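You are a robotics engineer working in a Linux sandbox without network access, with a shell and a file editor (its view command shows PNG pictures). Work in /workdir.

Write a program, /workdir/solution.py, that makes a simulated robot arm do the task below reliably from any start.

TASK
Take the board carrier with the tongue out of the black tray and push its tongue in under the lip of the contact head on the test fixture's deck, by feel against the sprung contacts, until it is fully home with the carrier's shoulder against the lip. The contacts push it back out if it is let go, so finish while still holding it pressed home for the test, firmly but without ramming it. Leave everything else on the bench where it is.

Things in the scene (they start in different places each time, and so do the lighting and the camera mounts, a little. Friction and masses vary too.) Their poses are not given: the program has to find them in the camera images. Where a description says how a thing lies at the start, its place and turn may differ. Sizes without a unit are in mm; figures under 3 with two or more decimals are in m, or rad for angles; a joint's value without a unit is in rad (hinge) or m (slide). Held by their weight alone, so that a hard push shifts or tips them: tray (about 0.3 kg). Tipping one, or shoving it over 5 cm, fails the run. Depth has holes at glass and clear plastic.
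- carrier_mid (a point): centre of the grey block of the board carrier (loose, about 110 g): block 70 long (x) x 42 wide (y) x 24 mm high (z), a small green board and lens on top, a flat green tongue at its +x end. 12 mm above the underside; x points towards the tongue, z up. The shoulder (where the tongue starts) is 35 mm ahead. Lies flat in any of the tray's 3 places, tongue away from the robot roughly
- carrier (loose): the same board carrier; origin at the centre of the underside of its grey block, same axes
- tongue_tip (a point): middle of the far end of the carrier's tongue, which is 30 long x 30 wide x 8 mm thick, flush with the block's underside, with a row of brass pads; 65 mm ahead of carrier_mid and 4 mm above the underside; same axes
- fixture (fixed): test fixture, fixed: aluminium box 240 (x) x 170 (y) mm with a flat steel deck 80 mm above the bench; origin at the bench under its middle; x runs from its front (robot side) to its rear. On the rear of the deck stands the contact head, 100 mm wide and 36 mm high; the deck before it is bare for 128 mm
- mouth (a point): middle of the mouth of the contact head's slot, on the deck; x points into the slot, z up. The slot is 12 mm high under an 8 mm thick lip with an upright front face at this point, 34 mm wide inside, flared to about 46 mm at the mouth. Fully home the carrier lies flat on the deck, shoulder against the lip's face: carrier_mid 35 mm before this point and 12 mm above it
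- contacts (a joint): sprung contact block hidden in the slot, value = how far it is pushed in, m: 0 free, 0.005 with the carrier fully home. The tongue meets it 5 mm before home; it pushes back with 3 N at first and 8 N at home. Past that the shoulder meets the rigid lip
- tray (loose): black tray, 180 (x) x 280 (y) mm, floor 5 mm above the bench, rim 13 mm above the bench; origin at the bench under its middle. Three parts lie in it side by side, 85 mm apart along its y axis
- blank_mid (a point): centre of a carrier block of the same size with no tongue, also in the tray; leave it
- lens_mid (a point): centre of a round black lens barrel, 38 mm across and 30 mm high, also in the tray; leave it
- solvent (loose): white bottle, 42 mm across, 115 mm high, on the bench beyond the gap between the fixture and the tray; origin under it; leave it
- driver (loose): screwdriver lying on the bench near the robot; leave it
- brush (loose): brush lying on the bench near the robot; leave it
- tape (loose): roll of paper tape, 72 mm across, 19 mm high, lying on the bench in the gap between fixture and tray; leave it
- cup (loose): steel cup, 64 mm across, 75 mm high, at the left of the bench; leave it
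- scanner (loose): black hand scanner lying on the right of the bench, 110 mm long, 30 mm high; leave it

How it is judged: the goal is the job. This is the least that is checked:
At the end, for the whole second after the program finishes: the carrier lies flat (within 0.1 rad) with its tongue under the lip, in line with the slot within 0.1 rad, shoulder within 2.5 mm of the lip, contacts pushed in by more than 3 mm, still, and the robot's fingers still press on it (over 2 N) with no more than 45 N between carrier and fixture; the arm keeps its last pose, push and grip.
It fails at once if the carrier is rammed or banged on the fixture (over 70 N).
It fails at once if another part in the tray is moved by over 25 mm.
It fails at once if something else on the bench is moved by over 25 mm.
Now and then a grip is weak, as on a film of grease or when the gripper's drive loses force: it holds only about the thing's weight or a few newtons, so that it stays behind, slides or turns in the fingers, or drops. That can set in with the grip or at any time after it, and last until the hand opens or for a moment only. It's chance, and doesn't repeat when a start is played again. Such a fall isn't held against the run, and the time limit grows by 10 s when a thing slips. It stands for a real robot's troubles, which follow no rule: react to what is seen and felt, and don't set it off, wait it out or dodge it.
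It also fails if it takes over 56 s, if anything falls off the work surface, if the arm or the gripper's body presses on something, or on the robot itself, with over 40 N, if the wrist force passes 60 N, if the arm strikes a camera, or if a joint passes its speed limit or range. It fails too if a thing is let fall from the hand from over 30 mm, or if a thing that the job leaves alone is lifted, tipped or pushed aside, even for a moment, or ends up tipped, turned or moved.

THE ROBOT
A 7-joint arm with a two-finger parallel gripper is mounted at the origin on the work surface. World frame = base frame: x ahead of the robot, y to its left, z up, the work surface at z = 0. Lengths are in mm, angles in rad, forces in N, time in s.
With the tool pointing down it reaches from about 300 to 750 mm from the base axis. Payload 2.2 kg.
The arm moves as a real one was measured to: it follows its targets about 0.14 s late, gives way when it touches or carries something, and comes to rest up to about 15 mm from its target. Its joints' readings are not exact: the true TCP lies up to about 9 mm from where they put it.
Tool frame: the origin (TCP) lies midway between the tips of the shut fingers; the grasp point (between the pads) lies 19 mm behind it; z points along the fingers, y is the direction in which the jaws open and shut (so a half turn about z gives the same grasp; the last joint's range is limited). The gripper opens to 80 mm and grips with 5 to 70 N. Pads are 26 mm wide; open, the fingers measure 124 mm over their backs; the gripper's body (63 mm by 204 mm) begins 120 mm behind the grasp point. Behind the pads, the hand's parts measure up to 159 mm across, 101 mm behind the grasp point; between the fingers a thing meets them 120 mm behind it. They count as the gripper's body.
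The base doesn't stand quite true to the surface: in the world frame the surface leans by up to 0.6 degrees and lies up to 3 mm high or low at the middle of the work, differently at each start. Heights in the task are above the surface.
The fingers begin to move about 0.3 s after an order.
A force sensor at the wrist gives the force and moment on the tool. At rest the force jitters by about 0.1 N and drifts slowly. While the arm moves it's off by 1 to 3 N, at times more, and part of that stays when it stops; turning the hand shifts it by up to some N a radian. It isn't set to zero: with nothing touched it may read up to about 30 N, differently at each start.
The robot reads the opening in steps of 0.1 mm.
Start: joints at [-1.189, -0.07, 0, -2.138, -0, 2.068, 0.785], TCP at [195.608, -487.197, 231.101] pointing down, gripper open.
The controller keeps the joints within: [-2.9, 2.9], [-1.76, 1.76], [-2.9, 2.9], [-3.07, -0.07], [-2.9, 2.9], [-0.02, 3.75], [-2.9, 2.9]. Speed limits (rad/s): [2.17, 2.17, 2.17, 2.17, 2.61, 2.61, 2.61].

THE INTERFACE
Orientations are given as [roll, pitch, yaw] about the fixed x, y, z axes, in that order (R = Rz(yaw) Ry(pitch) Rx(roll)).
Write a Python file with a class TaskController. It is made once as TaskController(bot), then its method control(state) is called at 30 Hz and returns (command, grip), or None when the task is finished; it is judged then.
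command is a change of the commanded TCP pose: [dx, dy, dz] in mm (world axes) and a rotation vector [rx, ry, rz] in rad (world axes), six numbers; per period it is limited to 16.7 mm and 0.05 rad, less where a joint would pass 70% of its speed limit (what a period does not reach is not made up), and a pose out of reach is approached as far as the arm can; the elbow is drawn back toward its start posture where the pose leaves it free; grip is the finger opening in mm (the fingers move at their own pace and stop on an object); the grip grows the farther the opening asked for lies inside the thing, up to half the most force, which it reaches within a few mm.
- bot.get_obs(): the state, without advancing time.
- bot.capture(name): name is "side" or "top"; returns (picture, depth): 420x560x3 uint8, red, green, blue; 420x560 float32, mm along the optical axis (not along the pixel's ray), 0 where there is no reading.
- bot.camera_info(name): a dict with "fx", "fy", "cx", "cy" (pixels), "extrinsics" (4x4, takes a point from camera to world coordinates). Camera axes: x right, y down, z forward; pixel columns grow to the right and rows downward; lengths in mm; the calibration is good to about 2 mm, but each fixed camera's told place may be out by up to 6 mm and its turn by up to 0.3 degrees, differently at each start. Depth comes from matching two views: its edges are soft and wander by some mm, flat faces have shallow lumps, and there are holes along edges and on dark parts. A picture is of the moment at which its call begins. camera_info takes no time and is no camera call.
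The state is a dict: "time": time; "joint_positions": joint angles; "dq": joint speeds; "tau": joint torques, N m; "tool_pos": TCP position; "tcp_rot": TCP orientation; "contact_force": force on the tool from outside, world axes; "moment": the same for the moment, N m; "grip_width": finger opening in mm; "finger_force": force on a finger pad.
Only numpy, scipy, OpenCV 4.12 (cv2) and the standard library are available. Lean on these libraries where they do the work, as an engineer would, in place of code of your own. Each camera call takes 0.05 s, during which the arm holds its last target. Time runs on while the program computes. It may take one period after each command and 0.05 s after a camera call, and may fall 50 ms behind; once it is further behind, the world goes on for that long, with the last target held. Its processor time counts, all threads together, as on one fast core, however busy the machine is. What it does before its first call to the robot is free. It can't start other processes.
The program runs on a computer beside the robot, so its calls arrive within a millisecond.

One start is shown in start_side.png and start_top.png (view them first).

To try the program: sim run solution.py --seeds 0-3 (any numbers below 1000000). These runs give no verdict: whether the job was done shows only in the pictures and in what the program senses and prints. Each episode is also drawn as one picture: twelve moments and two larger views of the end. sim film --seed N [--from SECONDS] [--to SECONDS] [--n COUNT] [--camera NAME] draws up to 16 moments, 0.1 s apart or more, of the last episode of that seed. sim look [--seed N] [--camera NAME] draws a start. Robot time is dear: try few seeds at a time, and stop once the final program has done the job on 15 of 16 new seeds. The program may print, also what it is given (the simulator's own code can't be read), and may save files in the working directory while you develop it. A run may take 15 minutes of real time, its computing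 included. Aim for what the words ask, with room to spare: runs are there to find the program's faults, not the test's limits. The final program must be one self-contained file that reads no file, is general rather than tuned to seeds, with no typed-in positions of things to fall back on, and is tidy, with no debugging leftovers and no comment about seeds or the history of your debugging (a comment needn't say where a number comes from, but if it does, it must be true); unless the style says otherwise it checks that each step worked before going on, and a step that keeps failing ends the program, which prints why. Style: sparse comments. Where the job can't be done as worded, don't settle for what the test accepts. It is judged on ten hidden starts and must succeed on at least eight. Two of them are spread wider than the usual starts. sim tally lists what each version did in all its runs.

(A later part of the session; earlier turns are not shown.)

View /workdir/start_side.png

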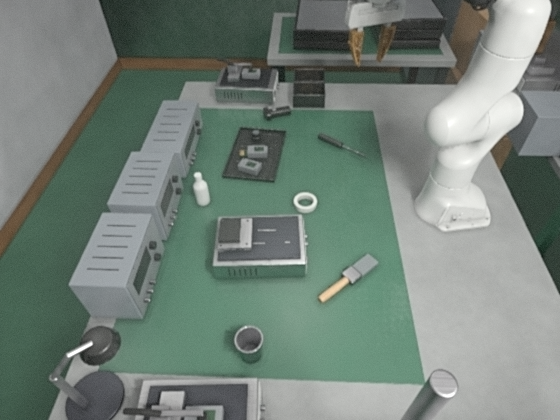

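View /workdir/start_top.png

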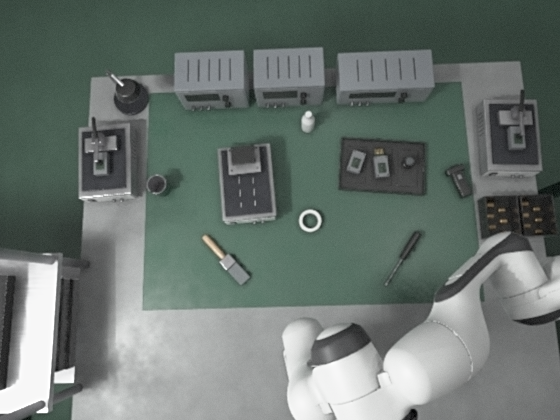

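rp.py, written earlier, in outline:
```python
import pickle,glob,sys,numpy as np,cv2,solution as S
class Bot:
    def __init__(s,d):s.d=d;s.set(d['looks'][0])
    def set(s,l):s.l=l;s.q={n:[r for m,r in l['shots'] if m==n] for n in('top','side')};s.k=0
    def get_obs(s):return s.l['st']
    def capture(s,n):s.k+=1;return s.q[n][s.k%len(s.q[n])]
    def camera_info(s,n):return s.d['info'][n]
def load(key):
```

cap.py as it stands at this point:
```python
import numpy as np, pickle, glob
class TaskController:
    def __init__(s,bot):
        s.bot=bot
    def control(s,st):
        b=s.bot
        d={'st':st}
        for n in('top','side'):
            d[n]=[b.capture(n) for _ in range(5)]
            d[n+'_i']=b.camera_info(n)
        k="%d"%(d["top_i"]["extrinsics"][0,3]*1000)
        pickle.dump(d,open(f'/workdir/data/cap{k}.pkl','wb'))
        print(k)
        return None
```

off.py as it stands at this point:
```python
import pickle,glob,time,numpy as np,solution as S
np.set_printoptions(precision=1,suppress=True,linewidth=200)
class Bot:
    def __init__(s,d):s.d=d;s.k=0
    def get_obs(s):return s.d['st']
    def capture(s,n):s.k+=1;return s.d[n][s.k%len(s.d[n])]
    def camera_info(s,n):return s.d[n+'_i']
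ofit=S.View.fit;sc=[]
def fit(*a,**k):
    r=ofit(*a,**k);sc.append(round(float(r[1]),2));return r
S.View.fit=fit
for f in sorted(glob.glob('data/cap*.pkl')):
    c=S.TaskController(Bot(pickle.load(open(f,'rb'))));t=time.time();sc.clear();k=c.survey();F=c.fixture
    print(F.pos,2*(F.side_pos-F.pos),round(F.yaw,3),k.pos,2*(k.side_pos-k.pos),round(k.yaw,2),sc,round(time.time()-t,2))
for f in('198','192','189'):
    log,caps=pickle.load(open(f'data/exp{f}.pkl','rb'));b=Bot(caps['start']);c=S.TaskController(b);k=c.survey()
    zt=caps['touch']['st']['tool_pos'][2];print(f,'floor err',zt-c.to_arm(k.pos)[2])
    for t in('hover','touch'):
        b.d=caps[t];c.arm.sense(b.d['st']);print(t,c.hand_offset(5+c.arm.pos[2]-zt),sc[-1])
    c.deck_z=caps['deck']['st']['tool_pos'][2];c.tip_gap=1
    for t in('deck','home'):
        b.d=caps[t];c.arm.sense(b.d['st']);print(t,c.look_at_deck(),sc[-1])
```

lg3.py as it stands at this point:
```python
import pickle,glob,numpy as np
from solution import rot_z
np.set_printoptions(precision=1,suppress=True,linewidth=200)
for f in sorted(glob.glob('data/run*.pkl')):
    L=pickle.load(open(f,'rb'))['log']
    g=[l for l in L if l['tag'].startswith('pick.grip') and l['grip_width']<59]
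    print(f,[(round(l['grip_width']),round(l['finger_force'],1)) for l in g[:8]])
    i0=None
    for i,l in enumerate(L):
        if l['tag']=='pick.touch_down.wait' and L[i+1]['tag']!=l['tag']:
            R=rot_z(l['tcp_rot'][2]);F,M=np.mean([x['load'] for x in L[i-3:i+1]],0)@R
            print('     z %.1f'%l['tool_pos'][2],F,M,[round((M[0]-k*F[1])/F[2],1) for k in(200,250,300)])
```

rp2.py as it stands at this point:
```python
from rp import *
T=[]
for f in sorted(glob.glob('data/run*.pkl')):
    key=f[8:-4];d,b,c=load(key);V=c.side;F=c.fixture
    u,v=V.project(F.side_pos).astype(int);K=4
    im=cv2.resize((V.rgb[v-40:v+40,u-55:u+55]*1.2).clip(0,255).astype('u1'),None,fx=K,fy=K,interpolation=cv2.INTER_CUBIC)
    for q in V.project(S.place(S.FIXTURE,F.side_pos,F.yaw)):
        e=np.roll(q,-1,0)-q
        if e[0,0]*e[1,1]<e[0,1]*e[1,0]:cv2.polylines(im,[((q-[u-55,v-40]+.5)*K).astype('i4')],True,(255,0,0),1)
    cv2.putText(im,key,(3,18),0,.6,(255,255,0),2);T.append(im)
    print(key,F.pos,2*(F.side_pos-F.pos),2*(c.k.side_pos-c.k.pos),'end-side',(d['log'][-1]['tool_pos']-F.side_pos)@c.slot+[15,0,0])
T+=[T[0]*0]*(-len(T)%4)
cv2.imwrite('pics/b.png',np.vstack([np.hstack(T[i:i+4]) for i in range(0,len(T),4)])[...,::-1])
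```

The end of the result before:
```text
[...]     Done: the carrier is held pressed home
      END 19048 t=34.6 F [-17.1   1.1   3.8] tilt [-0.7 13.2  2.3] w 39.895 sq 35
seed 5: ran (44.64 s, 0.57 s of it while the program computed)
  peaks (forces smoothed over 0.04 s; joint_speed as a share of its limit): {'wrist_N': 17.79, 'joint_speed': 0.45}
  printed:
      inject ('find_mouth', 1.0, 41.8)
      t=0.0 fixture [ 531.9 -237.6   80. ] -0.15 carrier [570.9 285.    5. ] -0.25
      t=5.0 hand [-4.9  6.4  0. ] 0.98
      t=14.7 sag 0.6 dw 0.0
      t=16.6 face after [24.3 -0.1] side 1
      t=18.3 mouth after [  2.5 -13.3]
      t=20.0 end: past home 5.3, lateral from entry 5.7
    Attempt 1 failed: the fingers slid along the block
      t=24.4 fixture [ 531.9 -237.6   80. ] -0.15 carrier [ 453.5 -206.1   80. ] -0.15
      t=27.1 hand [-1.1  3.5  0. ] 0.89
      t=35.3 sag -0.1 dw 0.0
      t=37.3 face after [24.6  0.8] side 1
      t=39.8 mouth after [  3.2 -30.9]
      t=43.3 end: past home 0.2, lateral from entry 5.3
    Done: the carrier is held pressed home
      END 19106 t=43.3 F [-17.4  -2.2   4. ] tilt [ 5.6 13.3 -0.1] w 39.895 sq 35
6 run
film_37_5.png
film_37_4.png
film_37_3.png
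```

```bash
cd /workdir; cat > rp4.py <<'E'
from rp import *
ofit=S.View.fit;last={}
def fit(s,f,mask,scans,backdrop=None):
    r=ofit(s,f,mask,scans,backdrop);last.update(v=s,f=f,m=mask,p=r[0],sc=r[1]);return r
S.View.fit=fit;T=[]
for f in sorted(glob.glob('data/run*.pkl')):
    key=f[8:-4];d,b,c=load(key)
    for i,l in enumerate(d['looks']):
        b.set(l)
        if l['kind']=='survey' and i:
            try:c.survey()
            except S.Lost:pass
        if l['kind']!='hand':continue
        c.arm.sense(l['st']);r=c.hand_offset(l['h'])
        V=last['v'];u,v=V.project(l['st']['tool_pos']+[0,0,15]).astype(int);K=6
        im=V.rgb*1.4*np.where(last['m'],1,.55)[...,None]
        im=cv2.resize(im[v-30:v+30,u-30:u+30].clip(0,255).astype('u1'),None,fx=K,fy=K,interpolation=cv2.INTER_CUBIC)
        for q in V.project(last['f'](last['p'])):
            e=np.roll(q,-1,0)-q
            if e[0,0]*e[1,1]<e[0,1]*e[1,0]:cv2.polylines(im,[((q-[u-30,v-30]+.5)*K).astype('i4')],True,(255,0,0),1)
        cv2.putText(im,'%s %s %.2f'%(key,last['p'],last['sc']),(3,18),0,.6,(255,255,0),2);T.append(im)
T+=[T[0]*0]*(-len(T)%5)
cv2.imwrite('pics/b.png',np.vstack([np.hstack(T[i:i+5]) for i in range(0,len(T),5)])[...,::-1])
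E
OPENBLAS_NUM_THREADS=1 python3 rp4.py; sed -i 's/range(5)/range(3)/' cap.py; mkdir -p old; mv data/cap*.pkl old/; sim run cap.py --seeds 100-123 | tail -1; sed -i '/^for f in(.198/,$d' off.py; OPENBLAS_NUM_THREADS=1 python3 off.py
```

View /workdir/pics/b.png

```text
24 run
[535.  261.5  80. ] [-3.3 -6.3  0. ] -0.339 [ 528.2 -121.4    5. ] [-4.9 -6.9  0. ] 0.25 [0.79, 0.79, 0.79, 0.79, 0.85, 0.87, 0.84, 0.86] 0.95
[ 597.3 -262.5   80. ] [3.4 1.6 0. ] -0.029 [558.8 178.1   5. ] [1.7 5.2 0. ] 0.3 [0.89, 0.89, 0.74, 0.79, 0.89, 0.89, 0.93, 0.93] 0.76
[ 540.8 -198.8   80. ] [16.5  0.4  0. ] 0.012 [578.1 323.2   5. ] [18.1 -1.   0. ] -0.31 [0.83, 0.83, 0.79, 0.79, 0.88, 0.88, 0.78, 0.77] 0.78
[ 549.1 -193.5   80. ] [0.9 4.8 0. ] 0.067 [621.5 159.3   5. ] [-0.2 -0.3  0. ] 0.3 [0.9, 0.91, 0.73, 0.72, 0.88, 0.88, 0.9, 0.9] 0.83
[582.2 201.5  80. ] [5.6 0.6 0. ] -0.209 [ 574.7 -235.8    5. ] [ 6.9 -1.4  0. ] -0.12 [0.82, 0.82, 0.84, 0.84, 0.91, 0.92, 0.9, 0.9] 0.8
[ 529.9 -259.9   80. ] [ 3.5 -0.2  0. ] 0.224 [461.8 157.5   5. ] [ 3.9 -6.1  0. ] -0.33 [0.83, 0.83, 0.81, 0.81, 0.87, 0.88, 0.91, 0.91] 0.51
[575.3 226.3  80. ] [-2.  11.9  0. ] 0.162 [ 489.3 -192.6    5. ] [-0.4 11.2  0. ] -0.26 [0.92, 0.92, 0.85, 0.87, 0.96, 0.97, 0.92, 0.92] 0.66
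[542.6 235.1  80. ] [-1.7 -9.4  0. ] -0.143 [ 640.7 -183.4    5. ] [ -1.5 -15.8   0. ] 1.06 [0.89, 0.89, 0.83, 0.79, 0.91, 0.91, 0.64, 0.63, 0.9, 0.88] 0.82
[ 566.4 -251.7   80. ] [ 0.5 22.2  0. ] -0.115 [464.  392.8   5. ] [ 0.2 17.8  0. ] 0.53 [0.92, 0.92, 0.77, 0.84, 0.95, 0.95, 0.88, 0.88] 0.63
[ 563.8 -261.9   80. ] [6.1 4.  0. ] -0.201 [544.5  90.3   5. ] [ 7.5 -0.9  0. ] 0.49 [0.89, 0.89, 0.79, 0.8, 0.91, 0.91, 0.91, 0.91] 0.64
[575.  272.7  80. ] [-12.   -6.1   0. ] -0.001 [ 538.3 -163.     5. ] [ -8.5 -11.6   0. ] 0.29 [0.73, 0.74, 0.86, 0.82, 0.92, 0.92, 0.93, 0.93] 0.9
[572.3 212.6  80. ] [11.1 13.9  0. ] 0.054 [ 497.4 -340.2    5. ] [16.2 11.   0. ] -0.35 [0.81, 0.8, 0.75, 0.79, 0.92, 0.92, 0.8, 0.78] 0.82
[ 586.  -248.4   80. ] [-4.3  2.3  0. ] 0.254 [430.8 183.    5. ] [-4.4 -2.6  0. ] 0.36 [0.89, 0.89, 0.82, 0.82, 0.9, 0.9, 0.93, 0.93] 0.67
[537.5 203.3  80. ] [-0.9  1.   0. ] 0.073 [ 528.3 -114.1    5. ] [ 0.4 -1.2  0. ] -0.29 [0.89, 0.88, 0.86, 0.86, 0.93, 0.92, 0.92, 0.93] 0.86
[588.9 240.   80. ] [5.1 8.3 0. ] -0.104 [ 602.5 -138.1    5. ] [7.5 6.3 0. ] 0.06 [0.79, 0.78, 0.87, 0.86, 0.9, 0.9, 0.91, 0.91] 0.92
[ 543.8 -203.3   80. ] [-5.4 -8.6  0. ] -0.217 [525.5  35.    5. ] [ -4.7 -14.4   0. ] -0.19 [0.86, 0.86, 0.77, 0.77, 0.87, 0.87, 0.89, 0.89] 0.73
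[587.8 204.2  80. ] [ 3.2 -3.2  0. ] -0.104 [ 491.6 -251.7    5. ] [ 3.3 -6.9  0. ] -0.49 [0.8, 0.8, 0.68, 0.63, 0.81, 0.81, 0.82, 0.85] 0.93
[ 567.9 -223.6   80. ] [4.  1.7 0. ] 0.145 [564.9 111.3   5. ] [4.3 7.6 0. ] 0.05 [0.8, 0.8, 0.74, 0.75, 0.83, 0.83, 0.88, 0.89] 0.69
[588.9 191.2  80. ] [3.  9.1 0. ] 0.109 [ 560.5 -320.4    5. ] [5.8 5.8 0. ] -0.37 [0.91, 0.91, 0.87, 0.87, 0.92, 0.93, 0.83, 0.83] 0.73
[593.3 257.2  80. ] [1.3 6.3 0. ] -0.251 [ 475.4 -250.2    5. ] [1.9 5.6 0. ] -0.44 [0.95, 0.95, 0.88, 0.88, 0.92, 0.92, 0.91, 0.91] 0.78
[566.3 204.2  80. ] [0.9 2.4 0. ] 0.312 [ 524.1 -221.4    5. ] [3.4 4.2 0. ] 0.37 [0.89, 0.89, 0.79, 0.79, 0.9, 0.9, 0.78, 0.76] 0.59
[587.5 232.4  80. ] [4.7 5.7 0. ] -0.322 [ 586.9 -130.5    5. ] [4.9 3.6 0. ] 0.4 [0.91, 0.91, 0.87, 0.87, 0.93, 0.93, 0.91, 0.91] 0.74
[542.4 199.6  80. ] [5.8 9.8 0. ] 0.108 [ 476.8 -330.6    5. ] [10.3  6.8  0. ] -0.08 [0.86, 0.86, 0.68, 0.67, 0.89, 0.88, 0.84, 0.82] 0.66
[581.9 250.1  80. ] [-1.   4.5  0. ] -0.259 [ 425.  -120.6    5. ] [0.8 5.3 0. ] 0.19 [0.9, 0.9, 0.73, 0.73, 0.87, 0.88, 0.86, 0.86] 0.63
```

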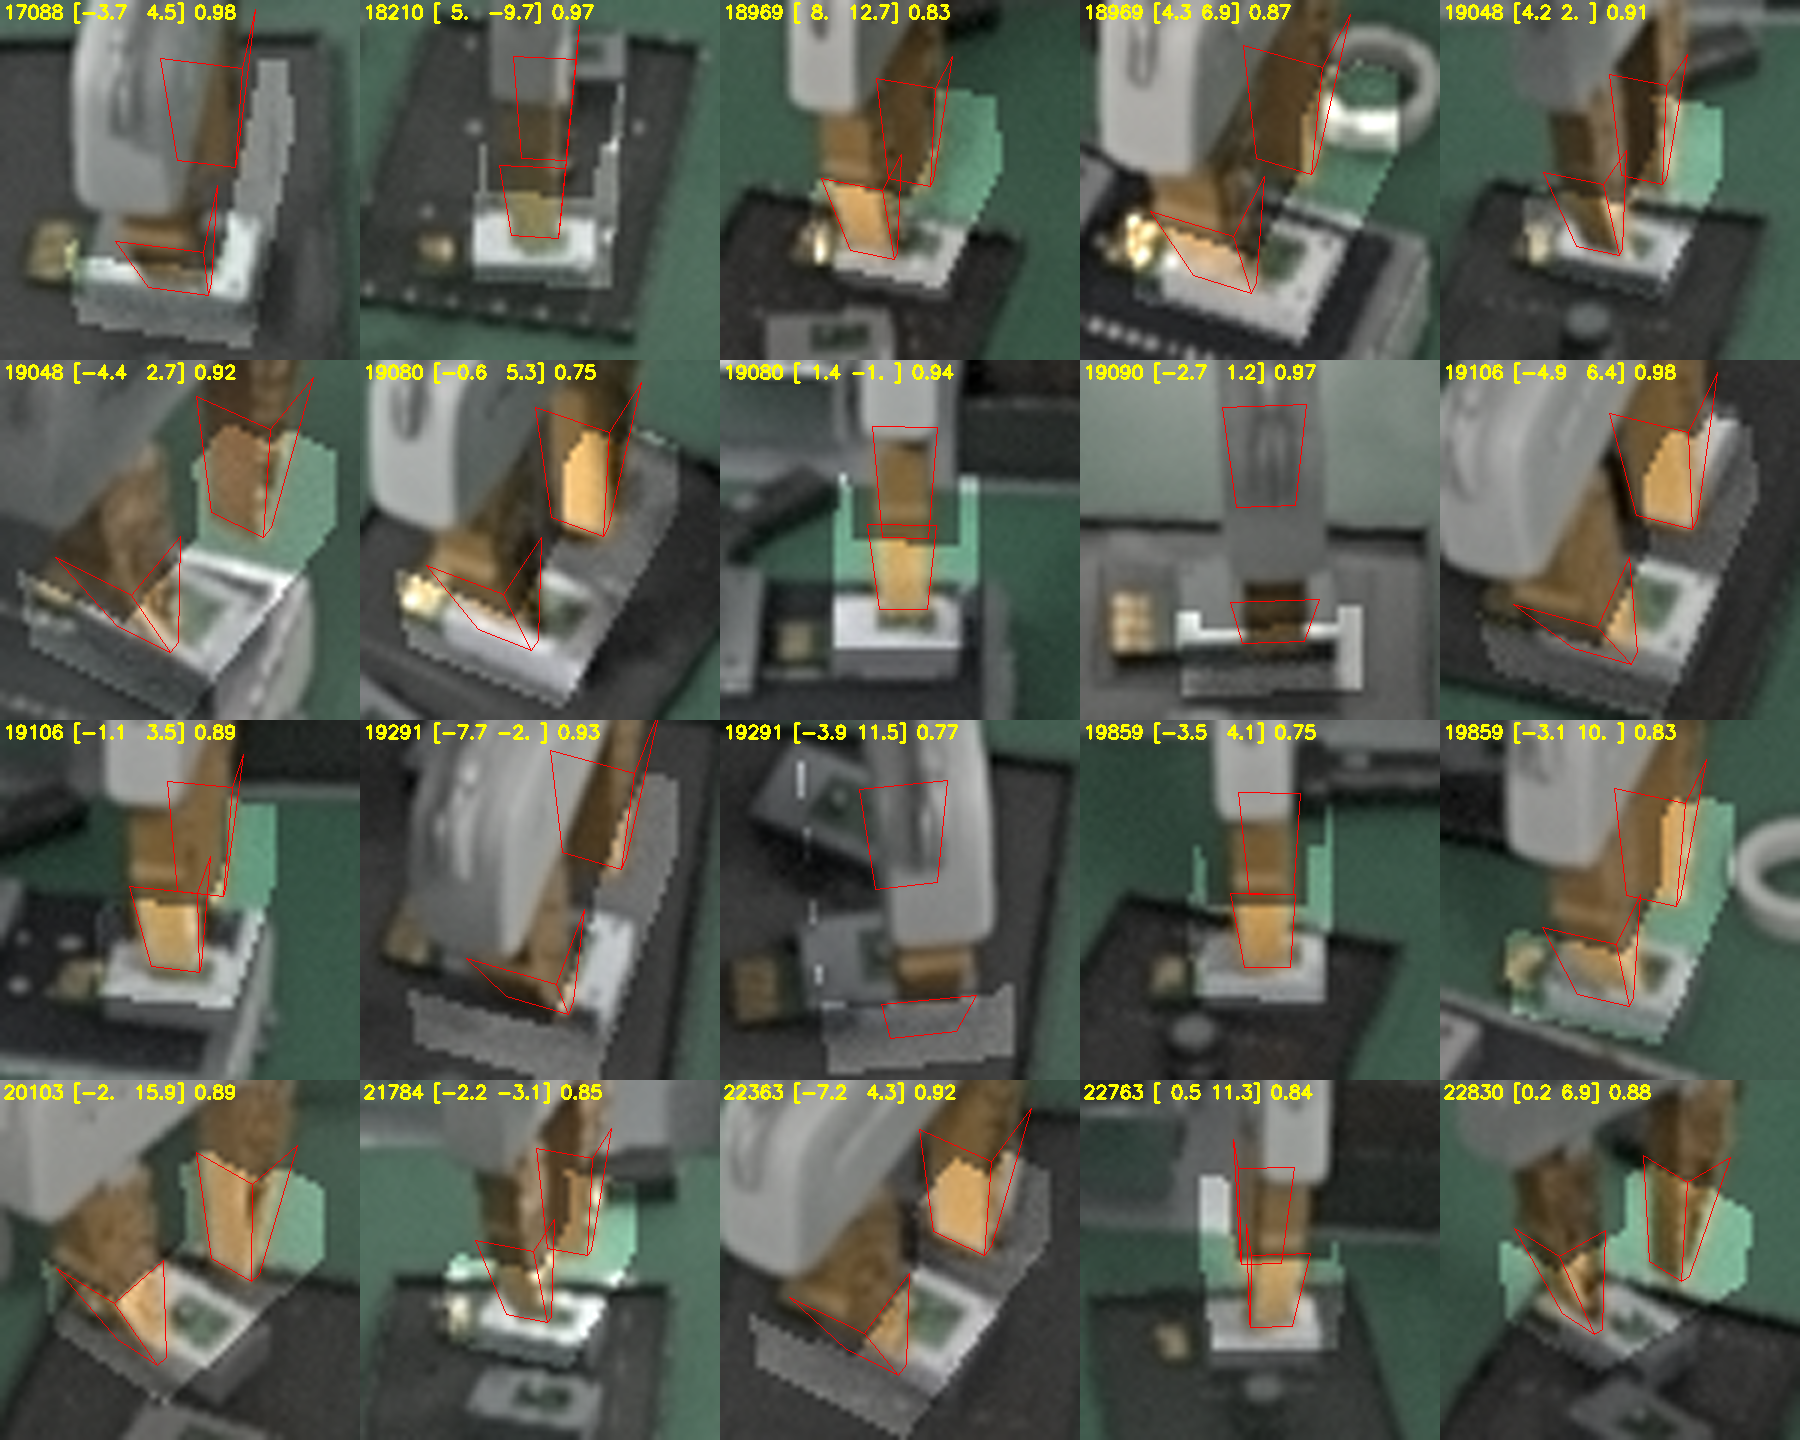

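```bash
cd /workdir; cat > rp5.py <<'E'
import pickle,glob,numpy as np,cv2,solution as S
class Bot:
    def __init__(s,d):s.d=d;s.k=0
    def get_obs(s):return s.d['st']
    def capture(s,n):s.k+=1;return s.d[n][s.k%len(s.d[n])]
    def camera_info(s,n):return s.d[n+'_i']
T=[]
for f in sorted(glob.glob('data/cap*.pkl')):
    c=S.TaskController(Bot(pickle.load(open(f,'rb'))));k=c.survey();V=c.first_views[0];K=1.3
    im=cv2.resize(V.rgb[70:260,120:480].clip(0,255).astype('u1'),None,fx=K,fy=K,interpolation=cv2.INTER_CUBIC)
    for M,o,z in((S.plate(-120,120,-85,85,0),c.fixture,0),(S.plate(-40,70,-26,26,20),k,0)):
        q=V.project(S.place(M,2*o.pos-o.side_pos,o.yaw));cv2.polylines(im,[((q-[120,70]+.5)*K).astype('i4')],True,(255,0,0),1)
    T.append(im)
cv2.imwrite('pics/b.png',np.vstack([np.hstack(T[i:i+4]) for i in range(0,len(T),4)])[...,::-1])
E
OPENBLAS_NUM_THREADS=1 python3 rp5.py
```

View /workdir/pics/b.png

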